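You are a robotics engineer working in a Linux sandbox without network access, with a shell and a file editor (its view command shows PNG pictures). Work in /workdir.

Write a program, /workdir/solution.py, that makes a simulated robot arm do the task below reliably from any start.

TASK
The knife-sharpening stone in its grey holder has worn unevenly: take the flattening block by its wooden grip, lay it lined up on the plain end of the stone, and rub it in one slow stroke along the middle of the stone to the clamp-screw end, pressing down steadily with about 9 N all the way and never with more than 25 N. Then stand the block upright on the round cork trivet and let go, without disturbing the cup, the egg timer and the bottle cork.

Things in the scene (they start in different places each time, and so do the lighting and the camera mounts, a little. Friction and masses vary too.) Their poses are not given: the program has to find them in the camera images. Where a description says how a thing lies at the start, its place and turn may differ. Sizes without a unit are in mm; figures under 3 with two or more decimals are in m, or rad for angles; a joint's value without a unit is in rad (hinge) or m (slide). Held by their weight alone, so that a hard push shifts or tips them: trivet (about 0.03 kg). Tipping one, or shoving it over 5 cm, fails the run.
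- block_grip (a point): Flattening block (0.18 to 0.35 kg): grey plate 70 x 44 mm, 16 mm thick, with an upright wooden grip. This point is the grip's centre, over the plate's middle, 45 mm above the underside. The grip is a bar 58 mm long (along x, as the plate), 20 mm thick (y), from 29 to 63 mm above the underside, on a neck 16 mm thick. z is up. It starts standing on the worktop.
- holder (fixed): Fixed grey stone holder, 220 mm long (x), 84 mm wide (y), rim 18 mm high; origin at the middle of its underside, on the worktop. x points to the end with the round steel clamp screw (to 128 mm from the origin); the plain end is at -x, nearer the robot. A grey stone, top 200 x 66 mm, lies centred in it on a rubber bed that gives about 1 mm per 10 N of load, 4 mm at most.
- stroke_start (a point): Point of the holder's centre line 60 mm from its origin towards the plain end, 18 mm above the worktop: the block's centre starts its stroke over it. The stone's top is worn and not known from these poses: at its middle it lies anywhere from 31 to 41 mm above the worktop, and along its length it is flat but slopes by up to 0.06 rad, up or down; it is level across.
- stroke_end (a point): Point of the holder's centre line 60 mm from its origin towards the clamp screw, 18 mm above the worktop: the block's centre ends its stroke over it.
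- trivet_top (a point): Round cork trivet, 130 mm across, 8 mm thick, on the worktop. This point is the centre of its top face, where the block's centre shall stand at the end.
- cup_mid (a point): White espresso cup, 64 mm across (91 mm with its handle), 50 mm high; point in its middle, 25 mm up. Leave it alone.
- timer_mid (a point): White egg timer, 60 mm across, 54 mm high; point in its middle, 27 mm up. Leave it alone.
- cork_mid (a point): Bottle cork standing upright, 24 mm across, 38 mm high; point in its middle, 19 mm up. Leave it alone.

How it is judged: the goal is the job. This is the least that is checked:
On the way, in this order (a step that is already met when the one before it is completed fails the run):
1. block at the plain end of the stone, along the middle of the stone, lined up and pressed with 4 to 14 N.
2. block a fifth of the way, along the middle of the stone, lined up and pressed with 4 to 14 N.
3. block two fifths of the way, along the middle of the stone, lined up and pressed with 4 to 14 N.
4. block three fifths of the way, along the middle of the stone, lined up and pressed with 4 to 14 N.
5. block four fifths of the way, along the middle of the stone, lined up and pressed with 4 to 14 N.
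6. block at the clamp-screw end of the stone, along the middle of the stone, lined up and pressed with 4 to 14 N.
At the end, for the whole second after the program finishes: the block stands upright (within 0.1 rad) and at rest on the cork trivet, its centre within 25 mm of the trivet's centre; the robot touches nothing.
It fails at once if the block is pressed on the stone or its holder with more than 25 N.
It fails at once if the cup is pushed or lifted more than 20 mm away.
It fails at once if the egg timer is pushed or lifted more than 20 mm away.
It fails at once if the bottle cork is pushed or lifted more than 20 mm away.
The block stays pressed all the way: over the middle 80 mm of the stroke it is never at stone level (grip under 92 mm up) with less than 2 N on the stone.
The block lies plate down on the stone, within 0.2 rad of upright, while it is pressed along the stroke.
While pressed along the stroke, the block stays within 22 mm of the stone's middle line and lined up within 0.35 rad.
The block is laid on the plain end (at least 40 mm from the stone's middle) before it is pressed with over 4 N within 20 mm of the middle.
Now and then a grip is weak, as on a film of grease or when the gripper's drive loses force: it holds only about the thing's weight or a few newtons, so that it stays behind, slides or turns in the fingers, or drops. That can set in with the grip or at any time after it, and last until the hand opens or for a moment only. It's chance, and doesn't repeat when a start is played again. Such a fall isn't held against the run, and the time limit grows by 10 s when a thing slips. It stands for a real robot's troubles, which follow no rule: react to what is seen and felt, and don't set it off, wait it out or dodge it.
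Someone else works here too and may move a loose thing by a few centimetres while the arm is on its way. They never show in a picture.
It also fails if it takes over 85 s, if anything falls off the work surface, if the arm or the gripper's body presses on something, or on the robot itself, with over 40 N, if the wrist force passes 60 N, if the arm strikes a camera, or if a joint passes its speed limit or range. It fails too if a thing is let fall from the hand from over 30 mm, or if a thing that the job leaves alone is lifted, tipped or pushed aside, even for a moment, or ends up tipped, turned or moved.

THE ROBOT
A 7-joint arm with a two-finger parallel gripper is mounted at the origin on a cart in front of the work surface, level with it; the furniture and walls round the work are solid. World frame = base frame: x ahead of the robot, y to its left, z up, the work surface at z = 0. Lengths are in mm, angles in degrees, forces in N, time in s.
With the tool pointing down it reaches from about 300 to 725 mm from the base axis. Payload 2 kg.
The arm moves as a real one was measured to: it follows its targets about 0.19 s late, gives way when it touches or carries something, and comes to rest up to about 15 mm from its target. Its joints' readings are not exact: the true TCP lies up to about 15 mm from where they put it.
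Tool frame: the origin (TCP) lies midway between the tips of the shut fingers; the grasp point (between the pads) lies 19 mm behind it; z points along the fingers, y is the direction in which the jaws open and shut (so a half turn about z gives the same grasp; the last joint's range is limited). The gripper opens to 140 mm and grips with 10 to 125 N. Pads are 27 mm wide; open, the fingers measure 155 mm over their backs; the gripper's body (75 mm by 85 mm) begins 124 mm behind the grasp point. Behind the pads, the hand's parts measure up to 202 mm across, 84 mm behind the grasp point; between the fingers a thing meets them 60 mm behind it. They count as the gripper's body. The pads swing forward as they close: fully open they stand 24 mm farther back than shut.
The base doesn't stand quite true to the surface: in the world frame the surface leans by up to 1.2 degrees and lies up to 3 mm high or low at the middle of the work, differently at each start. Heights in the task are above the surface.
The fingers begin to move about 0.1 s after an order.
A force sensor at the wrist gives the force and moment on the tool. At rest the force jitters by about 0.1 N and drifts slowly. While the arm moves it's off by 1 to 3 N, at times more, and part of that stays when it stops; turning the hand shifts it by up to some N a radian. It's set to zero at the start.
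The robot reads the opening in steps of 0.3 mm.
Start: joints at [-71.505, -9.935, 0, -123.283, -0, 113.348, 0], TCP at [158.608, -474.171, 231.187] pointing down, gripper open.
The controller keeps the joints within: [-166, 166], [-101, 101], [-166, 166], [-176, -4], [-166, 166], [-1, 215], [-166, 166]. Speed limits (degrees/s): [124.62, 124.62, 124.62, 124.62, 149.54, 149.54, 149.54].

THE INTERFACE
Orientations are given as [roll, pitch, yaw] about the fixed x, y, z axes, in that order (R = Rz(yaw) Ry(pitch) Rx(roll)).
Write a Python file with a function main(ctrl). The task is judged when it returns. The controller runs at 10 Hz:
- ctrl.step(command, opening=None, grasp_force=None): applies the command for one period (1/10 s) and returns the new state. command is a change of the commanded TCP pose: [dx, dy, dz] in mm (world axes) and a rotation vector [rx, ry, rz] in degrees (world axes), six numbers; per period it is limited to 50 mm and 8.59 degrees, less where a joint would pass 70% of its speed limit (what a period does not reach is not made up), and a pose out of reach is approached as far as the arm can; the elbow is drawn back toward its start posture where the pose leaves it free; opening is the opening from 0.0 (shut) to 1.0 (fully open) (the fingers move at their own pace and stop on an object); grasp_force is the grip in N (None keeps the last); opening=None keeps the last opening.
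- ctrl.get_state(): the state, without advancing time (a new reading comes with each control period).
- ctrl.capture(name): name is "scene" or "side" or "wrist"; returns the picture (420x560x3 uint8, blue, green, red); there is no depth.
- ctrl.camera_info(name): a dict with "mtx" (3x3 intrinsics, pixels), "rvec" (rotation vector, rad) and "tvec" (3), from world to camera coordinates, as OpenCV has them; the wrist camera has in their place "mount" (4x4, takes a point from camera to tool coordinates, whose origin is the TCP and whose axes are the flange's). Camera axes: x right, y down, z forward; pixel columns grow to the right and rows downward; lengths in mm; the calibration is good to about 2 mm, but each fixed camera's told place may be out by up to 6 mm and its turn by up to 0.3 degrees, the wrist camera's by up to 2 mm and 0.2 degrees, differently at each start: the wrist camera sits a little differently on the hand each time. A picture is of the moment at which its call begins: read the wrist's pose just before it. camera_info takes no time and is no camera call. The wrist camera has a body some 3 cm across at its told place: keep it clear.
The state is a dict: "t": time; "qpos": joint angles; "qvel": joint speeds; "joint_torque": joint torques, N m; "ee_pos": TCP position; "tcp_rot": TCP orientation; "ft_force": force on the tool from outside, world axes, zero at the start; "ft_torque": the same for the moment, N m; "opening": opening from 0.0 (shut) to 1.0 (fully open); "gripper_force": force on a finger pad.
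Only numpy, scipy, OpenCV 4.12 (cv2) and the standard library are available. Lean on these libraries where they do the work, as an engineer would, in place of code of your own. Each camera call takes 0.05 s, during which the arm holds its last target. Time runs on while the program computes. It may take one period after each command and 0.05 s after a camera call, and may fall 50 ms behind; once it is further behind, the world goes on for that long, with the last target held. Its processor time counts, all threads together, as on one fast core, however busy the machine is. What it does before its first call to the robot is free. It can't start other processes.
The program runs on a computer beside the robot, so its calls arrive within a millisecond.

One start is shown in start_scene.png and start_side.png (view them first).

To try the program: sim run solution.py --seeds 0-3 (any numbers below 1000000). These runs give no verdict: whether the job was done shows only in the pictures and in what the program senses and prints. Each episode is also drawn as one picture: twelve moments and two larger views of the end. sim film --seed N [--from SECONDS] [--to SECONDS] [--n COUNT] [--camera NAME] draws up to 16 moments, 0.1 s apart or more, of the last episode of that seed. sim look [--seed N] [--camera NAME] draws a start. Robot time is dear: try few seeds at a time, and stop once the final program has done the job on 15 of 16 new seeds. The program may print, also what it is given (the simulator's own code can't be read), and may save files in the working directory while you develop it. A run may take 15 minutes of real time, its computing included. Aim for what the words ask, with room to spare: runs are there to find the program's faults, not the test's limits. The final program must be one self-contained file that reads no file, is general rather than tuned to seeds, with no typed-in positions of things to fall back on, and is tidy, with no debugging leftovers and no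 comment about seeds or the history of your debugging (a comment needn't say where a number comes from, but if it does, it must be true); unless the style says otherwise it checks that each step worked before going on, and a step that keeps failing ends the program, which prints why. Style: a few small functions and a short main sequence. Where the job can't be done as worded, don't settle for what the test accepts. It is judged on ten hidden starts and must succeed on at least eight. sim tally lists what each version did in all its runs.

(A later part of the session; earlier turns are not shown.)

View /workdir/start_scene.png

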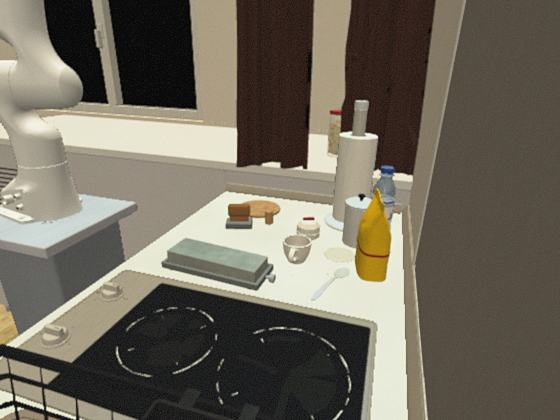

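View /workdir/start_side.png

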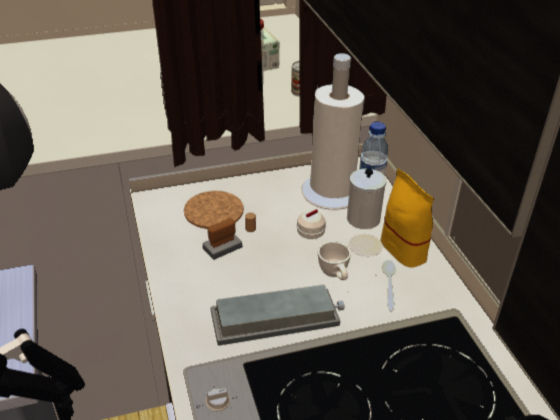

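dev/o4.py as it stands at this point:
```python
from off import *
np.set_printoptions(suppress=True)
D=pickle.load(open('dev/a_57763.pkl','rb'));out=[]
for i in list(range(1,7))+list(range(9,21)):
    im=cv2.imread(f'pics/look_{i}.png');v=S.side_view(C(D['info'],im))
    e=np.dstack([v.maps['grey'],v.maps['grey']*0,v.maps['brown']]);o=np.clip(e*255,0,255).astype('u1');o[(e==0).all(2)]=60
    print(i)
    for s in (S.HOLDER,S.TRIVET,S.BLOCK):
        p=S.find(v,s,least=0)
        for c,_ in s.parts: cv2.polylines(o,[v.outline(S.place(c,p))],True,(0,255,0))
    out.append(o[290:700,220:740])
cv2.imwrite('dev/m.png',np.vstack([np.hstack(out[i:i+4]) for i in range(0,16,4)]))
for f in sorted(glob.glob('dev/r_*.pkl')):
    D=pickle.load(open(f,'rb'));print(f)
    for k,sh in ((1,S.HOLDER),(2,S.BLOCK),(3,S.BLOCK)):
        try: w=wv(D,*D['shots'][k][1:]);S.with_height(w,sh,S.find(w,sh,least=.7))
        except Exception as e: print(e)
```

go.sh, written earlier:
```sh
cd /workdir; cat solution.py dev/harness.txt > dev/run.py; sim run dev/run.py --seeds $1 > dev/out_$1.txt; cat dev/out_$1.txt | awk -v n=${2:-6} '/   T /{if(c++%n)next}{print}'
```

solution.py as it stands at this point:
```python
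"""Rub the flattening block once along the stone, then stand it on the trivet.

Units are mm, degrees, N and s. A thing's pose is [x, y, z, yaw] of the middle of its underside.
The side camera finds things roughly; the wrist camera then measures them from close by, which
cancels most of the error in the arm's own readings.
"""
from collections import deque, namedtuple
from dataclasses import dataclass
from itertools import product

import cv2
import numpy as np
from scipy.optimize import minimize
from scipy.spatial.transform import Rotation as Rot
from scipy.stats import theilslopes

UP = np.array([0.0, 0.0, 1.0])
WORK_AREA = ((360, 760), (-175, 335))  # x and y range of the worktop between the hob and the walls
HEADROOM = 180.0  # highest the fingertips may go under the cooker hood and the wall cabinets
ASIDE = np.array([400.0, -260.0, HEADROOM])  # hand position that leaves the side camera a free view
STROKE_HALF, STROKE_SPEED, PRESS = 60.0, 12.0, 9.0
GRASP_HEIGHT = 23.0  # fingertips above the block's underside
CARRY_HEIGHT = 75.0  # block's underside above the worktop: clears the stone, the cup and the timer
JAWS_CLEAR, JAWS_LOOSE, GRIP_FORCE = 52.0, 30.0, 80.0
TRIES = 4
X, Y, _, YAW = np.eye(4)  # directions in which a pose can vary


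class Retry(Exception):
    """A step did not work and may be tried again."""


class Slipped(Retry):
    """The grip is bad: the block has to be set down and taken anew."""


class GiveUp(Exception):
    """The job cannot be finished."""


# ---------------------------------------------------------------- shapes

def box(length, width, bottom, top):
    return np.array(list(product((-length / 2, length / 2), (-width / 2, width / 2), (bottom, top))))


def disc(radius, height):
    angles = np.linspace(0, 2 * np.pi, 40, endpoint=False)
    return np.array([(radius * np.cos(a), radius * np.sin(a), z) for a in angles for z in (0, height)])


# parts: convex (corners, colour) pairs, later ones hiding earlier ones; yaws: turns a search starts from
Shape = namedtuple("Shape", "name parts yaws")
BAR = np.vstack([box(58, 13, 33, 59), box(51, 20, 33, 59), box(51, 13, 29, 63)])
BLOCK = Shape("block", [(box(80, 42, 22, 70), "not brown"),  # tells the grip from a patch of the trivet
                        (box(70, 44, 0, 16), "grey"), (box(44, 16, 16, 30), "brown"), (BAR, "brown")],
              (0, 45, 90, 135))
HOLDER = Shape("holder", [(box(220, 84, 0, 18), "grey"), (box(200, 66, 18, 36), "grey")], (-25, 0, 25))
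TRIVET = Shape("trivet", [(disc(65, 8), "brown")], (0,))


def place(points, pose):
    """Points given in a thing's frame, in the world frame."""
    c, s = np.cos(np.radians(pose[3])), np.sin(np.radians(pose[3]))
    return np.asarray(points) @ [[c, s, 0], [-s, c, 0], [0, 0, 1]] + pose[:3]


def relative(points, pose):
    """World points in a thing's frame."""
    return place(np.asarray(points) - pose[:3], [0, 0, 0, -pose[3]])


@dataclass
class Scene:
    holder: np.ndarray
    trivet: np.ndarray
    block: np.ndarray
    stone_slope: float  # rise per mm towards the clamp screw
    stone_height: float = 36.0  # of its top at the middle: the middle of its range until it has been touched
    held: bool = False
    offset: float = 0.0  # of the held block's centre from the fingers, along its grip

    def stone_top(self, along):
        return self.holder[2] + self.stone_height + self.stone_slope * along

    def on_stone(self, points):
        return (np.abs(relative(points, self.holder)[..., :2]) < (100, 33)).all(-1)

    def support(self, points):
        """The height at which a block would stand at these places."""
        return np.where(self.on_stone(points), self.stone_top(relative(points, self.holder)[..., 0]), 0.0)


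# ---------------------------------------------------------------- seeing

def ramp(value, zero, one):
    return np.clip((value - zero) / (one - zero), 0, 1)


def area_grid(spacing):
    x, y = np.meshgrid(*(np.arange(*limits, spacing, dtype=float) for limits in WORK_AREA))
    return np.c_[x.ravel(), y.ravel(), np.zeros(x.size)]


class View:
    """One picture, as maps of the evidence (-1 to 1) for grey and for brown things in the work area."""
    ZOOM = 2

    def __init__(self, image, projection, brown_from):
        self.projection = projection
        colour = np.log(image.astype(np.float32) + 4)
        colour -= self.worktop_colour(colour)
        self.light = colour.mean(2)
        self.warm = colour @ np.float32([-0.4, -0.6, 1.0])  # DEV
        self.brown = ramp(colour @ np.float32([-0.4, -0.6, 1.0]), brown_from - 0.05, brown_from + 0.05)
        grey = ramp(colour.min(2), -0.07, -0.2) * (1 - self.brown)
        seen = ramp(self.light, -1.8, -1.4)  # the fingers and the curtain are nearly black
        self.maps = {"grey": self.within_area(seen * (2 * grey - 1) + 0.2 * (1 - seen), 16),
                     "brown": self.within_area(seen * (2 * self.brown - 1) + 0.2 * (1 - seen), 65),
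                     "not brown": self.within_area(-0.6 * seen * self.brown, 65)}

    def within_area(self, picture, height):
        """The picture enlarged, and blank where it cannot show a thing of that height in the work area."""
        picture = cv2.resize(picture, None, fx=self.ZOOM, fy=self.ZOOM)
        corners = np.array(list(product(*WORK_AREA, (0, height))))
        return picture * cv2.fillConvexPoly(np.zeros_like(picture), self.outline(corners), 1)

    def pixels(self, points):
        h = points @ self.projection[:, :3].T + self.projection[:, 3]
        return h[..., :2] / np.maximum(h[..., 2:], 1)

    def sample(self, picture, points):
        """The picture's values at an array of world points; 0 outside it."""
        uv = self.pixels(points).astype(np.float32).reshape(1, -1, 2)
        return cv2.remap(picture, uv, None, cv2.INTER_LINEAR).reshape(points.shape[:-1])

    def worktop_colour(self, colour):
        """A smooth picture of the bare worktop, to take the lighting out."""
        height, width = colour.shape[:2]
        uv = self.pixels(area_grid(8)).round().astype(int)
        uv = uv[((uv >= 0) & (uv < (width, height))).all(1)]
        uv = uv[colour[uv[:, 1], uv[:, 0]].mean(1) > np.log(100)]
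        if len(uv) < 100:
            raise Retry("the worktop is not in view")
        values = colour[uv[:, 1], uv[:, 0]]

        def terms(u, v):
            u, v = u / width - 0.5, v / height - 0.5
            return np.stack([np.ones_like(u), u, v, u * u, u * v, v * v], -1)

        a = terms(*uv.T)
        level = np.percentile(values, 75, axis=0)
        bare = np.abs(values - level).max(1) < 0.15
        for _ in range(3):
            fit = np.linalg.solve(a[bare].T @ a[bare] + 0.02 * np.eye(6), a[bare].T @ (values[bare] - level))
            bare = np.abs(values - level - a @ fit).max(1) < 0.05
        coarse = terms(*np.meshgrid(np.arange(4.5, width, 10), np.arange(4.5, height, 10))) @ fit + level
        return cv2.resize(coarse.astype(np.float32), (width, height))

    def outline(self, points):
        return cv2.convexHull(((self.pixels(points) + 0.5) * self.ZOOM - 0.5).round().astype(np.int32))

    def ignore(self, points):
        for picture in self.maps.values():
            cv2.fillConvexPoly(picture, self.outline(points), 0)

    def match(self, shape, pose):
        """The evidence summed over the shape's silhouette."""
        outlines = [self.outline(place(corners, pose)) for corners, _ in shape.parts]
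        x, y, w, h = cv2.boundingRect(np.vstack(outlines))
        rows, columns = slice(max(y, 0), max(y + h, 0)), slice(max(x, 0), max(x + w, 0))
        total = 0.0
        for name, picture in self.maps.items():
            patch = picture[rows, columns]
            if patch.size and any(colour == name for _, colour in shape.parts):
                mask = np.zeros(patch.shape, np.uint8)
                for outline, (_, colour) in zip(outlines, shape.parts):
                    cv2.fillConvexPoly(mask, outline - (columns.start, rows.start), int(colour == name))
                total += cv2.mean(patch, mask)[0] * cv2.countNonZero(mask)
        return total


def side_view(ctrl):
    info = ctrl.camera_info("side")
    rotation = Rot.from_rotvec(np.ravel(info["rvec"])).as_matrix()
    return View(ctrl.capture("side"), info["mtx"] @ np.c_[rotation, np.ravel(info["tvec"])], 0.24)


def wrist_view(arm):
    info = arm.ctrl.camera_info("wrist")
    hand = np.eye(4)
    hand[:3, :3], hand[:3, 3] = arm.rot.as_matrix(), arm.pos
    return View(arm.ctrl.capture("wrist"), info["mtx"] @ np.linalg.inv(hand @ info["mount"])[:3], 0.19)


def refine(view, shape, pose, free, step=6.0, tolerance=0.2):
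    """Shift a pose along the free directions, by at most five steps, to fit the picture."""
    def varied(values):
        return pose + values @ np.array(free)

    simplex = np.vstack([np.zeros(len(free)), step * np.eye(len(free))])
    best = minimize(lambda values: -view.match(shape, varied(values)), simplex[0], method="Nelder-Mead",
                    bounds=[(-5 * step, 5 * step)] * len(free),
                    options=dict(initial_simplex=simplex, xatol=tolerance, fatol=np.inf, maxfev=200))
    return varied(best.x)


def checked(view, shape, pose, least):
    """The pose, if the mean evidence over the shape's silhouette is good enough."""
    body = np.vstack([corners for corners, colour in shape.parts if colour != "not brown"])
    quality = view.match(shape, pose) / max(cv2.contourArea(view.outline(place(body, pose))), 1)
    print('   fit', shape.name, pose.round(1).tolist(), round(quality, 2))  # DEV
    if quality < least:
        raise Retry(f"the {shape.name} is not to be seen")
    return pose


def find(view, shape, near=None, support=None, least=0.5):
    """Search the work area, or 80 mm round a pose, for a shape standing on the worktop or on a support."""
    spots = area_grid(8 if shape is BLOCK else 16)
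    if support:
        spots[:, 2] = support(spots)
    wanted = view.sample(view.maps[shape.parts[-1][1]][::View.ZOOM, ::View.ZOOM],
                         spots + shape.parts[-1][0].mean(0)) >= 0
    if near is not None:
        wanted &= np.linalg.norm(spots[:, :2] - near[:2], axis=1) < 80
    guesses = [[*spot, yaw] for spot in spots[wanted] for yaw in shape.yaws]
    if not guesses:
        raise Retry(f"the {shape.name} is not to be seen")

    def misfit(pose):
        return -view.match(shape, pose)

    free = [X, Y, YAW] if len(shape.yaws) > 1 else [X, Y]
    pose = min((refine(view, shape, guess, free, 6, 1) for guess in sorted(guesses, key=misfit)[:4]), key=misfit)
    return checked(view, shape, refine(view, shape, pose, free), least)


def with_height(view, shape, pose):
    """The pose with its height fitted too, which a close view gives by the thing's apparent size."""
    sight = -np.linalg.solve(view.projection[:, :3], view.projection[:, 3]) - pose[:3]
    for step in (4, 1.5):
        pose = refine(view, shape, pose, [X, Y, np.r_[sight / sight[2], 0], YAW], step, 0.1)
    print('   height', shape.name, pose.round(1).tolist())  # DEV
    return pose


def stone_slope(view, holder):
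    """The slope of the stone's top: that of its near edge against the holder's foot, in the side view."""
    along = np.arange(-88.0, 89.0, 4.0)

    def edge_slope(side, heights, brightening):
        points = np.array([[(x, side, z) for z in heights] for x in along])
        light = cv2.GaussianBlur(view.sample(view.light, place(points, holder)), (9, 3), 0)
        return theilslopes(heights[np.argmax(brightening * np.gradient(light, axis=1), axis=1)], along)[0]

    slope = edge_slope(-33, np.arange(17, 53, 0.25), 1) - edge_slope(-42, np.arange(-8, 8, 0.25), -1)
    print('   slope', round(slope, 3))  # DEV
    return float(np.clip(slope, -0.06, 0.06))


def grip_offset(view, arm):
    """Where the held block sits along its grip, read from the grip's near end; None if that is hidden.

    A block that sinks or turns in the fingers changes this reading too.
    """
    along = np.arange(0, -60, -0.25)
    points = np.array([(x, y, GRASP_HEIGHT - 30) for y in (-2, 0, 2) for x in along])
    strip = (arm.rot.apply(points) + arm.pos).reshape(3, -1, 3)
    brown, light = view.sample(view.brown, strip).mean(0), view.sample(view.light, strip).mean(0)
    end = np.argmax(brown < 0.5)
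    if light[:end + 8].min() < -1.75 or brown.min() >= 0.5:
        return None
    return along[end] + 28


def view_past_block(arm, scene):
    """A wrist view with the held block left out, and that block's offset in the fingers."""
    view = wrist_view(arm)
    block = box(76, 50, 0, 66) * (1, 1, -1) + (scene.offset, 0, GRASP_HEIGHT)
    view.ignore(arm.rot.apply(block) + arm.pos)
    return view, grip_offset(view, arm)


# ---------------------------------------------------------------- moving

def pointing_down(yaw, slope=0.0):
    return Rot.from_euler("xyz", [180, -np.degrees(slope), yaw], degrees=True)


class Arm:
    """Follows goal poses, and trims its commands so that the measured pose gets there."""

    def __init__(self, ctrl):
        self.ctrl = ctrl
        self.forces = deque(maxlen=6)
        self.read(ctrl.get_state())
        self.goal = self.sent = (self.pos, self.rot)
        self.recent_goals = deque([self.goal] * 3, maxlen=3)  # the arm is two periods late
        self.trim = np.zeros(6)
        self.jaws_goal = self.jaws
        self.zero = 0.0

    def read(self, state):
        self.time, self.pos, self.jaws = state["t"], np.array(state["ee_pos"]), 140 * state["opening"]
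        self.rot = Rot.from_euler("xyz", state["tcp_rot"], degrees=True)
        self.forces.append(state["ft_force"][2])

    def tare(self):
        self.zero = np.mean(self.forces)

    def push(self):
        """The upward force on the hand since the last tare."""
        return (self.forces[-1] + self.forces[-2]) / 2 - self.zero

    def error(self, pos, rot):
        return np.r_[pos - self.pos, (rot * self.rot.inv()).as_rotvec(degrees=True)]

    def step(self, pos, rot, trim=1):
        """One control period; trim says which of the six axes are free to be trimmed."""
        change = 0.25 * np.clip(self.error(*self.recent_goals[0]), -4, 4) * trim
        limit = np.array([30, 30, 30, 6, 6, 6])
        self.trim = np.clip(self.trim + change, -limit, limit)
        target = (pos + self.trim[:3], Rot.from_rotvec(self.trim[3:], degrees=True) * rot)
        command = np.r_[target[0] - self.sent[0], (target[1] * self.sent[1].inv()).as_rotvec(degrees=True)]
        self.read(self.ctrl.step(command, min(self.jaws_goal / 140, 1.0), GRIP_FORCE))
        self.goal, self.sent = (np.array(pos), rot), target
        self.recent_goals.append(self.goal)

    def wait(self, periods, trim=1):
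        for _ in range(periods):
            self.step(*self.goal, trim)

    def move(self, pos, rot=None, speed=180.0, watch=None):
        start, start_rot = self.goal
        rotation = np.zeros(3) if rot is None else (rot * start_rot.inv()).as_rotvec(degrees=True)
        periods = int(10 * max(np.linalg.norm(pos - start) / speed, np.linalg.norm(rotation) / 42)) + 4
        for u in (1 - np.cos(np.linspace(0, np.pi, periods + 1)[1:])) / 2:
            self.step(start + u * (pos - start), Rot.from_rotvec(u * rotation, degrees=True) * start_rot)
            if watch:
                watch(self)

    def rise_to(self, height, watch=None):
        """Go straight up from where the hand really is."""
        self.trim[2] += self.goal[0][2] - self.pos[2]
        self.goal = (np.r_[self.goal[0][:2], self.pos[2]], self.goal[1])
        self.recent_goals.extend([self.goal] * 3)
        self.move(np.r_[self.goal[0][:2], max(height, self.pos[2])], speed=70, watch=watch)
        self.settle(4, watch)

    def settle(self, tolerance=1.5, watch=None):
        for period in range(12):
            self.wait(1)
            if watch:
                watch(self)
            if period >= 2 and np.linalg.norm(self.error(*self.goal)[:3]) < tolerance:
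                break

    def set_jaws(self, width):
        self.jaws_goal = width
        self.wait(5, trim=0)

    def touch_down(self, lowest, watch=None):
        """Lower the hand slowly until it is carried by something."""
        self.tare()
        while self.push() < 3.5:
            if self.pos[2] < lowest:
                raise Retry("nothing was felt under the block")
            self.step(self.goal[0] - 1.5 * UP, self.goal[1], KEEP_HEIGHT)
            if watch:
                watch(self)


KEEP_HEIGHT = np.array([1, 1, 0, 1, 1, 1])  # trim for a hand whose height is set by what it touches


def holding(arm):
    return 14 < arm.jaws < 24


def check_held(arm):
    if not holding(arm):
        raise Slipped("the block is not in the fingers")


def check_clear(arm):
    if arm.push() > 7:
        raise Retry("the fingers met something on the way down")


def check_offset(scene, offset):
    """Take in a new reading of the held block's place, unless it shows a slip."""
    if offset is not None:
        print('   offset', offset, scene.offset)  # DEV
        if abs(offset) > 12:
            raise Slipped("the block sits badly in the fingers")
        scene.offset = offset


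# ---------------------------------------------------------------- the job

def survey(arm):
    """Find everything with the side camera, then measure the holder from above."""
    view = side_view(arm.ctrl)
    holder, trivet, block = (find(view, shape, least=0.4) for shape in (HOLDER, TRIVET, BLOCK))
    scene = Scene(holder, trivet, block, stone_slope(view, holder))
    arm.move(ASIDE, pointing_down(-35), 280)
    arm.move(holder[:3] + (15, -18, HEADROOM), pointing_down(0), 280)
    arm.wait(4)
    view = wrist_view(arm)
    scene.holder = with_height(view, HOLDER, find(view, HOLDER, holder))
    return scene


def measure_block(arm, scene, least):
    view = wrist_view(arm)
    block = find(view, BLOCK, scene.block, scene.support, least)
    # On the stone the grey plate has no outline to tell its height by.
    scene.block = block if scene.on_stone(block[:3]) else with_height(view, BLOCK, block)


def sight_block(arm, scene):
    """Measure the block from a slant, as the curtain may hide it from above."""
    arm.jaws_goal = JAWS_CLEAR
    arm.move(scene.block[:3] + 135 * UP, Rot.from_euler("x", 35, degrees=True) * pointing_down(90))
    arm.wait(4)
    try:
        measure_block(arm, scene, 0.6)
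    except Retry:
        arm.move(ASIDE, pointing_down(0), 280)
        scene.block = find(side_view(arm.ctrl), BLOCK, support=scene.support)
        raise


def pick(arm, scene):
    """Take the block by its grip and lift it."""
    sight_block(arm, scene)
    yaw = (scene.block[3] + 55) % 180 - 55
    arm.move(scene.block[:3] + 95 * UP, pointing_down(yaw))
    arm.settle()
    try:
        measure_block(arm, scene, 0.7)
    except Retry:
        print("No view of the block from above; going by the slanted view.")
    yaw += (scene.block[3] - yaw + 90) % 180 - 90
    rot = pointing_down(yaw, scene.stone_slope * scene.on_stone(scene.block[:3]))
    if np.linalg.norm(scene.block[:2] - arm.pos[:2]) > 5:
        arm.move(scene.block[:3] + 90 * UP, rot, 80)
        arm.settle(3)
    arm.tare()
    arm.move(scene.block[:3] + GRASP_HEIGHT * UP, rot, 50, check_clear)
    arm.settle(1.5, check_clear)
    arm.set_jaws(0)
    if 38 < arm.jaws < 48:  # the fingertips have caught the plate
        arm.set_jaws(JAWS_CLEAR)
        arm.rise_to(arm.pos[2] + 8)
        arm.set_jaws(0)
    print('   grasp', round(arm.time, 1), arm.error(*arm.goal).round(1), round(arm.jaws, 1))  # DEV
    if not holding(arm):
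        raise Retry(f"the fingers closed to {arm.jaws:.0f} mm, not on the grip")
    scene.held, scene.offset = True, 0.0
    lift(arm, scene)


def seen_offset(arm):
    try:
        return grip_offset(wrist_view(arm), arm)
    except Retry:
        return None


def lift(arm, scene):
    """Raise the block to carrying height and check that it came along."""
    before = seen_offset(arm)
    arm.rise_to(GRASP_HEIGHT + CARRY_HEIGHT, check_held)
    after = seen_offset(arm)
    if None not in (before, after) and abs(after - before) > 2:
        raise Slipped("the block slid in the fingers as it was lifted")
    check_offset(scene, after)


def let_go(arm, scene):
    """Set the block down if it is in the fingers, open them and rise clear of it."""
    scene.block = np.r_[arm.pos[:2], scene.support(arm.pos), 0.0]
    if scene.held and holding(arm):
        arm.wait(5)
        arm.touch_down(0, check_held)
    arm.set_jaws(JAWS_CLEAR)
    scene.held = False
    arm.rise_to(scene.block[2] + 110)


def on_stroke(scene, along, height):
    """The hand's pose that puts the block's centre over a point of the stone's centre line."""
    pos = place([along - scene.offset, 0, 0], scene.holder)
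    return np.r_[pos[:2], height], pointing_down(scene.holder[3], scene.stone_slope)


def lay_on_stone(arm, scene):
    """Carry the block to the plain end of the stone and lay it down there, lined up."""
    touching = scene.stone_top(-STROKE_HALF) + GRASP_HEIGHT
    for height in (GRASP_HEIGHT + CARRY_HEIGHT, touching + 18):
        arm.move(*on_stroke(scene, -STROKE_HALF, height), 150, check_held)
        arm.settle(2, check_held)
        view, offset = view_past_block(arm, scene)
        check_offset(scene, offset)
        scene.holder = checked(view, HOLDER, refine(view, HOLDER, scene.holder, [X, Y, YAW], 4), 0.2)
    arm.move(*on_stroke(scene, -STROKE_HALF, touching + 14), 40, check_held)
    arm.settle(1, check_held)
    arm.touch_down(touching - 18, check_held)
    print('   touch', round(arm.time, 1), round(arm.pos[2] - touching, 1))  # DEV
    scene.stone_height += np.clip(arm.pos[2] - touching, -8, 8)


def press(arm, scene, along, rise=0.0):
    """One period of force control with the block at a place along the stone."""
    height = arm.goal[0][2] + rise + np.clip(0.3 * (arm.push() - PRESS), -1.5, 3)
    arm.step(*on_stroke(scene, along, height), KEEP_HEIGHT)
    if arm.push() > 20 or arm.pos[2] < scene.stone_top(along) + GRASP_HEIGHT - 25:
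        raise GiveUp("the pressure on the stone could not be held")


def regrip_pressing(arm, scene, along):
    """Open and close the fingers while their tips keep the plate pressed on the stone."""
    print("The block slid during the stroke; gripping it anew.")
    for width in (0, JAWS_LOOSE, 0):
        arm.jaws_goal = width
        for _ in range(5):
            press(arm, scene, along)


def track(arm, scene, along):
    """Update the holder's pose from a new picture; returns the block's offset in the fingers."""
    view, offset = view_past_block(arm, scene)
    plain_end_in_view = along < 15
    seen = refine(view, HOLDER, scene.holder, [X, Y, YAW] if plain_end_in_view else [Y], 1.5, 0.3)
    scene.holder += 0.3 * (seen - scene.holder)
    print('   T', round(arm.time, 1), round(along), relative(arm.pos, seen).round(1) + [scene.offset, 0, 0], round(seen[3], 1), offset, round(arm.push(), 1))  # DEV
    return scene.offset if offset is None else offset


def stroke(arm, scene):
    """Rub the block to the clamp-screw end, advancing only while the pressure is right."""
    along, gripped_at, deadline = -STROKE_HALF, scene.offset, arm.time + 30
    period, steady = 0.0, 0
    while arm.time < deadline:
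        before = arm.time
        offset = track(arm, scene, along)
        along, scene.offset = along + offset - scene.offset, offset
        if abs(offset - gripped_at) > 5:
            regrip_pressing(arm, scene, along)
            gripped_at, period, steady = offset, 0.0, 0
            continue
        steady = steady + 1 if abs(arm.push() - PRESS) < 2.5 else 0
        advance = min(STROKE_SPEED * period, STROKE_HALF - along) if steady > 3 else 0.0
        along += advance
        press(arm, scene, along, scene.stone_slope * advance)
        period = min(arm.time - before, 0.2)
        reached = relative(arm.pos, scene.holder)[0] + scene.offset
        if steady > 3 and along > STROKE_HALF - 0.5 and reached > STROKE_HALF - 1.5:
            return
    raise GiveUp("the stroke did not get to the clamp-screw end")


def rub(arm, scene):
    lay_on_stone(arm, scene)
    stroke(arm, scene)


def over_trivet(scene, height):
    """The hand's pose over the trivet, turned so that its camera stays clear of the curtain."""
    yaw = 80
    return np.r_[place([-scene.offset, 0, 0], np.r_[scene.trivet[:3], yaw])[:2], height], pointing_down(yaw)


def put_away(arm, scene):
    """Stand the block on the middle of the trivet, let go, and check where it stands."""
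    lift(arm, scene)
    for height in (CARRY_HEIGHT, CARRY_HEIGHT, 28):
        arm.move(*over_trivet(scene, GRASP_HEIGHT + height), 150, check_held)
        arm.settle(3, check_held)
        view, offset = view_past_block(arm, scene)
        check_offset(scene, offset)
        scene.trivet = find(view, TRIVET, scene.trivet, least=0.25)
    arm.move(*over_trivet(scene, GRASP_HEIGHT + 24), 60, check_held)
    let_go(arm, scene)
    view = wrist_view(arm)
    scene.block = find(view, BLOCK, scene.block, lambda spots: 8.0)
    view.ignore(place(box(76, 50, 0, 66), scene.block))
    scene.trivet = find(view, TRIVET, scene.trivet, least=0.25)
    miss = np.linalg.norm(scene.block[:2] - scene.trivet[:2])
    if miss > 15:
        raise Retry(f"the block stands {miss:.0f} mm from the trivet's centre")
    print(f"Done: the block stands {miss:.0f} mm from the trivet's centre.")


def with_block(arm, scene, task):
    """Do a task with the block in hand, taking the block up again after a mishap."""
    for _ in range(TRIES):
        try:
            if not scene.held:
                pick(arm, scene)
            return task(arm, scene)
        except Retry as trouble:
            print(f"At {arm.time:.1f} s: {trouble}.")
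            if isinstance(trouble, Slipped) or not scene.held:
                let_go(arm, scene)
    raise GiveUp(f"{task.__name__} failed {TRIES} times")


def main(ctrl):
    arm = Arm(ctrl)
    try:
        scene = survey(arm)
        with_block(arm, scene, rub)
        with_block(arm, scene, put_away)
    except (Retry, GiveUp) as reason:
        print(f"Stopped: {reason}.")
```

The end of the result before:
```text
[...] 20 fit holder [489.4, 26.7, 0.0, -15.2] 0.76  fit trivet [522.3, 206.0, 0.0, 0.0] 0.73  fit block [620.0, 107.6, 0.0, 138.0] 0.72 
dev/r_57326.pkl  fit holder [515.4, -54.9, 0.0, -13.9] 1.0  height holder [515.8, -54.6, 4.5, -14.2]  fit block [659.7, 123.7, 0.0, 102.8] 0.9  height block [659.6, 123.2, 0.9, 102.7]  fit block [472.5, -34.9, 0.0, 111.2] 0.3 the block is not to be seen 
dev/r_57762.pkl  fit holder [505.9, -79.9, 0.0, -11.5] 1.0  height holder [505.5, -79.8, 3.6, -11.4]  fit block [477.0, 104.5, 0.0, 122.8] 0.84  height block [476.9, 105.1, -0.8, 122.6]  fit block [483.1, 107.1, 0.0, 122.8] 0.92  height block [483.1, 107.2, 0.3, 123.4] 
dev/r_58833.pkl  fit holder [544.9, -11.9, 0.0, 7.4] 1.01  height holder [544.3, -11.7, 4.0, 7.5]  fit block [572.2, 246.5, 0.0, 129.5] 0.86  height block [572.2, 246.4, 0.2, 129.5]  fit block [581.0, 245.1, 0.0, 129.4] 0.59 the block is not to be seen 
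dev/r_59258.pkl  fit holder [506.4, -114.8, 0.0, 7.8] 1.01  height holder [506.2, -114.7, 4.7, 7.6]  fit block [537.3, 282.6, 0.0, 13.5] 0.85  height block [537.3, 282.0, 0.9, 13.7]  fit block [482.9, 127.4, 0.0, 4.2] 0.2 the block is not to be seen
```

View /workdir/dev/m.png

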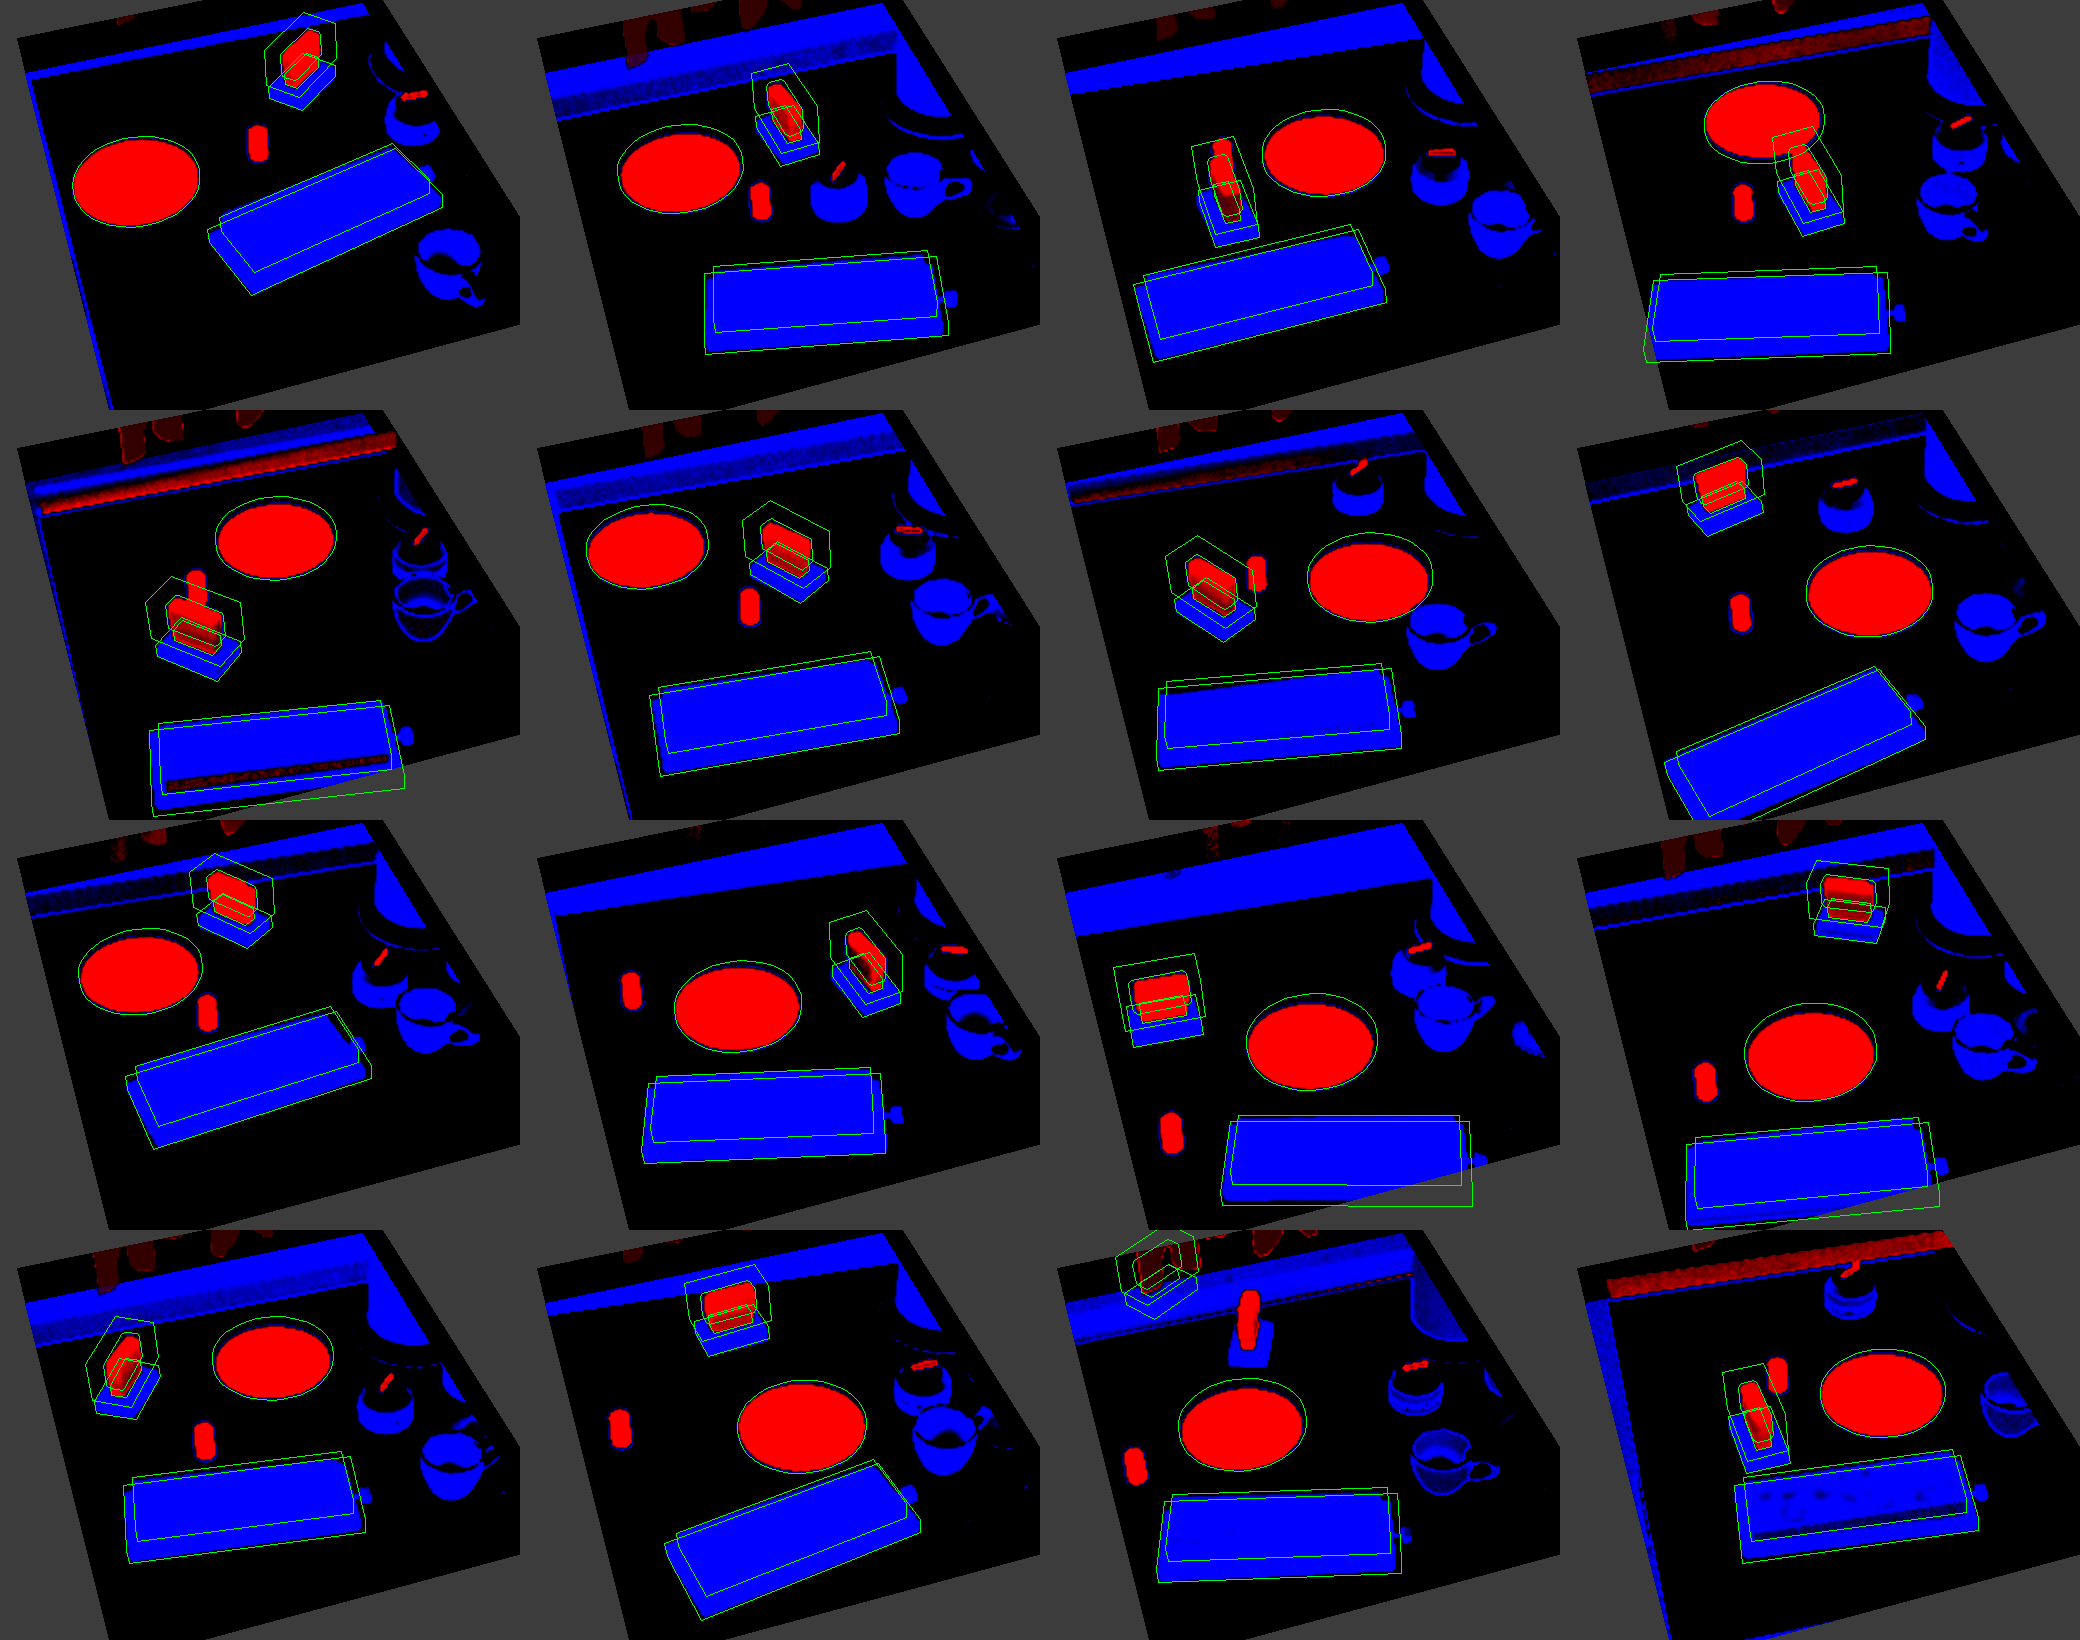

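```bash
cd /workdir; python3 - <<'E'
s=open('solution.py').read()
a=s.index("def find(");b=s.index("def with_height")
s=s[:a]+'''def find(view, shape, near=None, support=None, least=0.5):
    """Search the work area, or 80 mm round a pose, for a shape standing on the worktop or on a support."""
    def misfit(pose):
        return -view.match(shape, pose)

    spots = area_grid(6 if shape is BLOCK else 16)
    if support:
        spots[:, 2] = support(spots)
    if near is not None:
        spots = spots[np.linalg.norm(spots[:, :2] - near[:2], axis=1) < 80]
    if shape is BLOCK:
        spots = spots[view.sample(view.brown, spots + 55 * UP) > 0.5]
    guesses = sorted((np.r_[spot, yaw] for spot in spots for yaw in shape.yaws), key=misfit)
    free, fits = [X, Y, YAW] if len(shape.yaws) > 1 else [X, Y], []
    while guesses and len(fits) < 5:
        fits.append(refine(view, shape, guesses[0], free, 6, 1))
        guesses = [guess for guess in guesses if np.linalg.norm(guess - guesses[0]) > 35]
    if not fits:
        raise Retry(f"the {shape.name} is not to be seen")
    return checked(view, shape, refine(view, shape, min(fits, key=misfit), free), least)


'''+s[b:]
s=s.replace(", 0.24)",", 0.26)").replace("(-175, 335)","(-190, 335)")
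s=s.replace("""    along, gripped_at, deadline = -STROKE_HALF, scene.offset, arm.time + 30
""","""    along, gripped_at, deadline = reached(arm, scene), scene.offset, arm.time + 30
""").replace("""        reached = relative(arm.pos, scene.holder)[0] + scene.offset
        if steady > 3 and along > STROKE_HALF - 0.5 and reached > STROKE_HALF - 1.5:""","""        if steady > 3 and along > STROKE_HALF - 0.5 and reached(arm, scene) > STROKE_HALF - 1.5:""")
s=s.replace('''def lay_on_stone(''','''def reached(arm, scene):
    """How far along the stone the held block's centre is."""
    return relative(arm.pos, scene.holder)[0] + scene.offset


def lay_on_stone(''')
s=s.replace("""-8, 8)

""","""-8, 8)
    if abs(reached(arm, scene) + STROKE_HALF) > 6:
        raise Retry("the block came down beside its starting place")

""")
open('solution.py','w').write(s)
E
OMP_NUM_THREADS=1 python3 dev/o4.py | tr -s ' ' | paste -sd' ' | sed 's/ \([0-9]\+\)  fit/\n\1 fit/g; s/dev/\ndev/g' | cut -d' ' -f1,18-; sh dev/go.sh 11-16 15
```

```text
1  fit block [650.6, 225.4, 0.0, 41.1] 0.78
2 fit block [588.2, 150.1, 0.0, 95.7] 0.66
3 fit block [481.0, 60.9, 0.0, 90.5] 0.66
4 fit block [543.7, 55.3, 0.0, 94.7] 0.68
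5 fit block [482.4, 22.4, 0.0, 132.9] 0.63
6 fit block [577.1, 108.1, 0.0, 124.2] 0.67
9 fit block [472.7, 84.7, 0.0, 121.9] 0.66
10 fit block [499.4, 248.2, 0.0, 17.0] 0.77
11 fit block [570.3, 218.7, 0.0, 125.2] 0.72
12 fit block [653.2, 77.9, 0.0, 95.8] 0.57
13 fit block [424.7, 101.1, 0.0, -2.9] 0.78
14 fit block [627.8, 196.5, 0.0, 148.7] 0.55
15 fit block [440.3, 162.5, 0.0, 57.4] 0.63
16 fit block [547.0, 226.9, 0.0, 4.6] 0.78
17 fit block [542.2, 208.5, 0.0, 72.0] 0.67
18 fit block [492.1, 62.8, 0.0, 91.5] 0.75
19 fit block [458.5, 107.5, 0.0, 48.9] 0.67
20 fit block [619.6, 108.4, 0.0, 139.1] 0.71 
dev/r_57326.pkl fit block [659.5, 123.7, 0.0, 102.6] 0.9  height block [659.5, 123.0, 1.1, 102.5]  fit block [666.3, 125.0, 0.0, 103.8] 0.93  height block [666.3, 124.9, 0.5, 103.7] 
dev/r_57762.pkl fit block [476.7, 104.6, 0.0, 122.6] 0.84  height block [476.9, 105.4, -1.0, 122.7]  fit block [483.2, 107.2, 0.0, 122.6] 0.92  height block [483.0, 107.2, 0.8, 122.8] 
dev/r_58833.pkl fit block [572.2, 246.5, 0.0, 129.4] 0.86  height block [572.2, 246.4, 0.3, 129.5]  fit block [581.0, 245.0, 0.0, 129.6] 0.59 the block is not to be seen 
dev/r_59258.pkl fit block [537.5, 282.6, 0.0, 14.3] 0.85  height block [537.3, 280.9, 2.1, 14.6]  fit block [482.9, 127.3, 0.0, 4.0] 0.2 the block is not to be seen
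seed 11: ran (52.41 s, 1.31 s of it while the program computed)
  peaks (forces smoothed over 0.04 s; joint_speed as a share of its limit): {'wrist_N': 7.56, 'joint_speed': 0.58}
  printed:
    key 57477
       fit holder [554.1, -84.5, 0.0, -14.9] 0.94
       fit trivet [566.0, 88.4, 0.0, 0.0] 0.84
       fit block [428.8, 159.8, 0.0, -0.5] 0.82
       slope 0.01
       fit holder [558.6, -100.7, 0.0, -18.0] 1.0
       height holder [558.5, -100.6, 1.5, -18.1]
       fit block [427.4, 151.3, 0.0, -2.3] 0.87
       height block [427.5, 155.0, -4.9, -2.1]
       fit block [438.7, 153.4, 0.0, -2.8] 0.85
       height block [440.6, 152.9, -8.9, -2.5]
       grasp 15.4 [-2.4 -0.5 -1.5 -0.   0.4 -0. ] 18.3
       offset -2.75 0.0
       offset -2.75 -2.75
       fit holder [559.3, -98.8, 1.5, -17.8] 0.36
       offset -2.75 -2.75
       fit holder [559.3, -98.1, 1.5, -17.9] 0.34
       touch 25.7 -7.4
       T 25.7 -57 [-56.55  -0.4   51.  ] -17.8 -2.75 4.5
       T 28.0 -43 [-47.45   1.4   50.5 ] -17.7 -2.75 9.2
       T 30.2 -16 [-19.75  -0.3   51.7 ] -17.7 -2.75 9.2
       T 32.5 11 [ 7.45 -0.5  52.2 ] -17.7 -2.75 8.9
       T 34.7 38 [34.55 -0.5  52.7 ] -17.7 -2.75 8.6
       offset -2.75 -2.75
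       offset -2.75 -2.75
       fit trivet [571.6, 79.1, 0.0, 0.0] 0.5
       offset -2.25 -2.75
       fit trivet [572.2, 79.2, 0.0, 0.0] 0.43
       offset -2.75 -2.25
       fit trivet [571.4, 81.0, 0.0, 0.0] 0.46
       fit block [570.7, 79.9, 8.0, 78.6] 0.69
       fit trivet [571.5, 78.6, 0.0, 0.0] 0.5
    Done: the block stands 2 mm from the trivet's centre.
seed 12: ran (49.47 s, 1.97 s of it while the program computed)
  peaks (forces smoothed over 0.04 s; joint_speed as a share of its limit): {'wrist_N': 9.6, 'joint_speed': 0.56}
  printed:
    key 58909
       fit holder [509.4, -98.2, 0.0, -9.0] 0.96
       fit trivet [554.9, 65.3, 0.0, 0.0] 0.86
       fit block [653.2, 265.9, 0.0, 150.8] 0.64
       slope 0.054
       fit holder [515.0, -118.6, 0.0, -13.1] 1.0
       height holder [515.5, -118.8, 8.1, -12.9]
       fit block [660.4, 253.9, 0.0, 149.7] 0.89
       height block [660.3, 253.8, 0.2, 149.6]
       fit block [666.5, 251.1, 0.0, 149.0] 0.71
       height block [666.3, 251.4, 0.1, 148.7]
       grasp 15.3 [-3.  -1.6 -0.9 -0.2  0.6 -0. ] 18.3
       offset -3.75 0.0
       offset -3.75 -3.75
       fit holder [516.4, -115.5, 8.1, -12.6] 0.35
       offset -3.75 -3.75
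       fit holder [516.6, -114.7, 8.1, -12.5] 0.36
       touch 24.5 0.1
       T 24.6 -58 [-56.9  -0.8  55.4] -12.5 -4.0 5.4
       T 26.9 -43 [-46.6  -0.6  56.2] -12.5 -4.0 11.1
       T 29.1 -22 [-24.8   0.   57.9] -12.4 -4.0 9.1
       T 31.4 5 [ 1.7 -0.4 60.3] -12.5 -4.0 9.5
       T 33.6 32 [28.8 -0.4 62.5] -12.6 -4.0 8.8
       T 35.9 59 [55.8 -0.1 64.2] -12.6 -4.0 9.0
       offset -4.0 -4.0
       offset -3.75 -4.0
       fit trivet [565.7, 52.0, 0.0, 0.0] 0.54
       offset -3.75 -3.75
       fit trivet [565.8, 52.4, 0.0, 0.0] 0.46
       offset -3.75 -3.75
       fit trivet [565.3, 54.2, 0.0, 0.0] 0.48
       fit block [564.4, 55.6, 8.0, 79.3] 0.7
       fit trivet [565.5, 52.0, 0.0, 0.0] 0.54
    Done: the block stands 4 mm from the trivet's centre.
seed 13: ran (49.52 s, 1.37 s of it while the program computed)
  peaks (forces smoothed over 0.04 s; joint_speed as a share of its limit): {'wrist_N': 6.9, 'joint_speed': 0.62}; upsets: ['block was moved 32 mm at 4.9 s']
  printed:
    key 58850
       fit holder [530.7, -1.5, 0.0, -9.6] 0.95
       fit trivet [630.7, 228.0, 0.0, 0.0] 0.85
       fit block [464.9, 226.1, 0.0, 55.5] 0.73
       slope -0.029
       fit holder [537.9, -15.9, 0.0, -10.2] 1.0
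       height holder [538.4, -15.8, 4.5, -10.0]
       fit block [448.6, 190.9, 0.0, 52.0] 0.88
       height block [448.6, 190.8, 0.1, 51.8]
       fit block [459.2, 191.9, 0.0, 51.6] 0.94
       height block [459.1, 191.5, 1.5, 51.7]
       grasp 14.3 [-1.  -0.2 -0.5  0.   0.2 -0. ] 18.3
       offset 1.25 0.0
       offset 1.25 1.25
       fit holder [539.5, -14.1, 4.5, -9.9] 0.34
       offset 1.25 1.25
       fit holder [539.5, -13.8, 4.5, -9.8] 0.34
       touch 23.7 -4.2
       T 25.6 -47 [-51.45   0.6   55.3 ] -9.7 1.25 9.5
       T 27.9 -20 [-24.15  -0.4   54.9 ] -9.7 1.25 8.9
       T 30.1 7 [ 2.65 -0.3  54.  ] -9.6 1.25 9.3
       T 32.4 34 [29.85 -0.3  53.  ] -9.6 1.25 9.2
       T 34.6 60 [56.6 -0.2 52.1] -9.6 1.0 8.9
       offset 1.25 1.0
       offset 1.25 1.25
       fit trivet [640.0, 216.7, 0.0, 0.0] 0.55
       offset 1.25 1.25
       fit trivet [640.3, 217.3, 0.0, 0.0] 0.47
       offset 1.25 1.25
       fit trivet [639.1, 219.0, 0.0, 0.0] 0.48
       fit block [638.5, 217.4, 8.0, 79.6] 0.72
       fit trivet [639.5, 216.6, 0.0, 0.0] 0.47
    Done: the block stands 1 mm from the trivet's centre.
seed 14: ran (49.57 s, 1.17 s of it while the program computed)
  peaks (forces smoothed over 0.04 s; joint_speed as a share of its limit): {'wrist_N': 8.97, 'joint_speed': 0.64}
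  printed:
    key 59615
       fit holder [547.9, -72.1, 0.0, 13.4] 0.91
       fit trivet [596.4, 81.1, 0.0, 0.0] 0.85
       fit block [560.0, 246.2, 0.0, 10.6] 0.76
       slope -0.02
       fit holder [555.8, -82.6, 0.0, 10.5] 1.01
       height holder [555.8, -82.7, 4.3, 10.4]
       fit block [564.8, 247.3, 0.0, 7.5] 0.89
       height block [565.1, 249.4, -2.1, 7.8]
       fit block [575.3, 247.4, 0.0, 5.3] 0.62
    No view of the block from above; going by the slanted view.
       grasp 13.5 [-2.  -0.4 -1.4 -0.   0.4 -0.1] 18.0
       offset 8.0 0.0
       offset 8.0 8.0
       fit holder [556.9, -80.2, 4.3, 10.7] 0.35
       offset 8.0 8.0
       fit holder [556.9, -79.5, 4.3, 10.9] 0.34
       touch 23.9 -5.6
       T 25.8 -50 [-55.55  -0.1   53.2 ] 11.0 8.25 9.3
       T 28.1 -24 [-27.6  -0.7  53.9] 11.1 8.0 9.0
       T 30.3 3 [-0.5  0.5 54. ] 11.0 8.0 9.0
       T 32.6 30 [26.7  0.4 54. ] 11.0 8.0 9.1
       T 34.8 57 [53.7  0.3 54. ] 11.0 8.0 8.9
       offset 8.0 8.0
       offset 8.25 8.0
       fit trivet [607.4, 78.5, 0.0, 0.0] 0.47
       offset 8.25 8.25
       fit trivet [607.4, 79.0, 0.0, 0.0] 0.46
       offset 8.25 8.25
       fit trivet [606.9, 80.8, 0.0, 0.0] 0.42
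       fit block [605.4, 80.2, 8.0, 80.6] 0.72
       fit trivet [607.0, 78.2, 0.0, 0.0] 0.42
    Done: the block stands 3 mm from the trivet's centre.
seed 15: ran (48.95 s, 1.25 s of it while the program computed)
  peaks (forces smoothed over 0.04 s; joint_speed as a share of its limit): {'wrist_N': 7.31, 'joint_speed': 0.6}
  printed:
    key 58900
       fit holder [515.3, -46.1, 0.0, -16.2] 0.95
       fit trivet [523.2, 132.0, 0.0, 0.0] 0.84
       fit block [567.8, 267.9, 0.0, 70.1] 0.79
       slope -0.028
       fit holder [520.7, -59.6, 0.0, -17.5] 1.0
       height holder [520.8, -59.7, 0.2, -17.4]
       fit block [571.7, 265.0, 0.0, 68.2] 0.88
       height block [571.7, 265.2, -0.1, 68.1]
       fit block [579.9, 265.0, 0.0, 66.7] 0.93
       height block [579.9, 265.1, -0.2, 66.7]
       grasp 13.8 [-0.5 -1.  -0.8 -0.1  0.1  0.3] 18.3
       offset 0.75 0.0
       offset 0.75 0.75
       fit holder [521.2, -57.5, 0.2, -17.1] 0.4
       offset 0.75 0.75
       fit holder [520.7, -56.5, 0.2, -17.0] 0.4
       touch 22.5 -1.8
       T 24.3 -48 [-53.55   0.1   57.9 ] -17.2 0.75 9.4
       T 26.5 -21 [-25.05  -0.5   57.6 ] -17.2 0.75 9.2
       T 28.8 6 [ 1.95  0.   56.9 ] -16.9 0.75 9.0
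       T 31.0 33 [28.95  0.   56.1 ] -16.9 0.75 9.2
       T 33.3 60 [56.25  0.2  55.1 ] -16.9 0.75 9.0
       offset 0.75 0.75
       offset 0.75 0.75
       fit trivet [534.0, 127.8, 0.0, 0.0] 0.48
       offset 0.75 0.75
       fit trivet [534.0, 128.1, 0.0, 0.0] 0.47
       offset 0.75 0.75
       fit trivet [533.3, 129.5, 0.0, 0.0] 0.46
       fit block [536.6, 127.4, 8.0, 79.3] 0.69
       fit trivet [533.7, 127.4, 0.0, 0.0] 0.46
    Done: the block stands 3 mm from the trivet's centre.
seed 16: ran (48.28 s, 1.77 s of it while the program computed)
  peaks (forces smoothed over 0.04 s; joint_speed as a share of its limit): {'wrist_N': 8.05, 'joint_speed': 0.52}; upsets: ['block was moved 20 mm at 3.4 s']
  printed:
    key 58072
       fit holder [555.0, -51.4, 0.0, -4.4] 0.87
       fit trivet [624.7, 107.7, 0.0, 0.0] 0.84
       fit block [484.7, 64.9, 0.0, 93.7] 0.76
       slope 0.046
       fit holder [556.0, -67.4, 0.0, -7.4] 1.01
       height holder [556.5, -67.5, 8.3, -7.2]
       fit block [498.7, 55.9, 0.0, 92.9] 0.84
       height block [498.6, 55.0, 1.8, 92.2]
       fit block [507.4, 58.1, 0.0, 93.2] 0.93
       height block [507.3, 58.0, 0.3, 93.2]
       grasp 13.5 [-0.9  0.3 -0.3  0.   0.2 -0.5] 18.3
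       offset 3.25 0.0
       offset 3.0 3.25
       fit holder [557.7, -64.4, 8.3, -6.7] 0.42
       offset 3.0 3.0
       fit holder [557.5, -63.9, 8.3, -6.6] 0.42
       touch 23.0 -7.1
       T 24.9 -48 [-53.35  -0.3   48.5 ] -6.6 3.25 9.3
       T 27.2 -21 [-24.95  -0.2   50.2 ] -6.7 3.25 9.4
       T 29.4 5 [ 1.6  0.  51.1] -6.4 3.0 9.1
       T 31.7 32 [28.5 -0.2 51.5] -6.4 3.0 9.0
       T 33.9 59 [55.3 -0.5 51.8] -6.4 3.0 8.9
       offset 3.0 3.0
       offset 2.75 3.0
       fit trivet [627.9, 99.3, 0.0, 0.0] 0.54
       offset 2.75 2.75
       fit trivet [628.2, 99.7, 0.0, 0.0] 0.46
       offset 2.75 2.75
       fit trivet [628.2, 101.0, 0.0, 0.0] 0.45
       fit block [630.0, 99.8, 8.0, 79.2] 0.74
       fit trivet [627.9, 98.9, 0.0, 0.0] 0.46
    Done: the block stands 2 mm from the trivet's centre.
seed 11 drawn, picture: /workdir/pics/film_17_11.png
seed 12 drawn, picture: /workdir/pics/film_17_12.png
seed 13 drawn, picture: /workdir/pics/film_17_13.png
seed 14 drawn, picture: /workdir/pics/film_17_14.png
seed 15 drawn, picture: /workdir/pics/film_17_15.png
seed 16 drawn, picture: /workdir/pics/film_17_16.png
6 run
```

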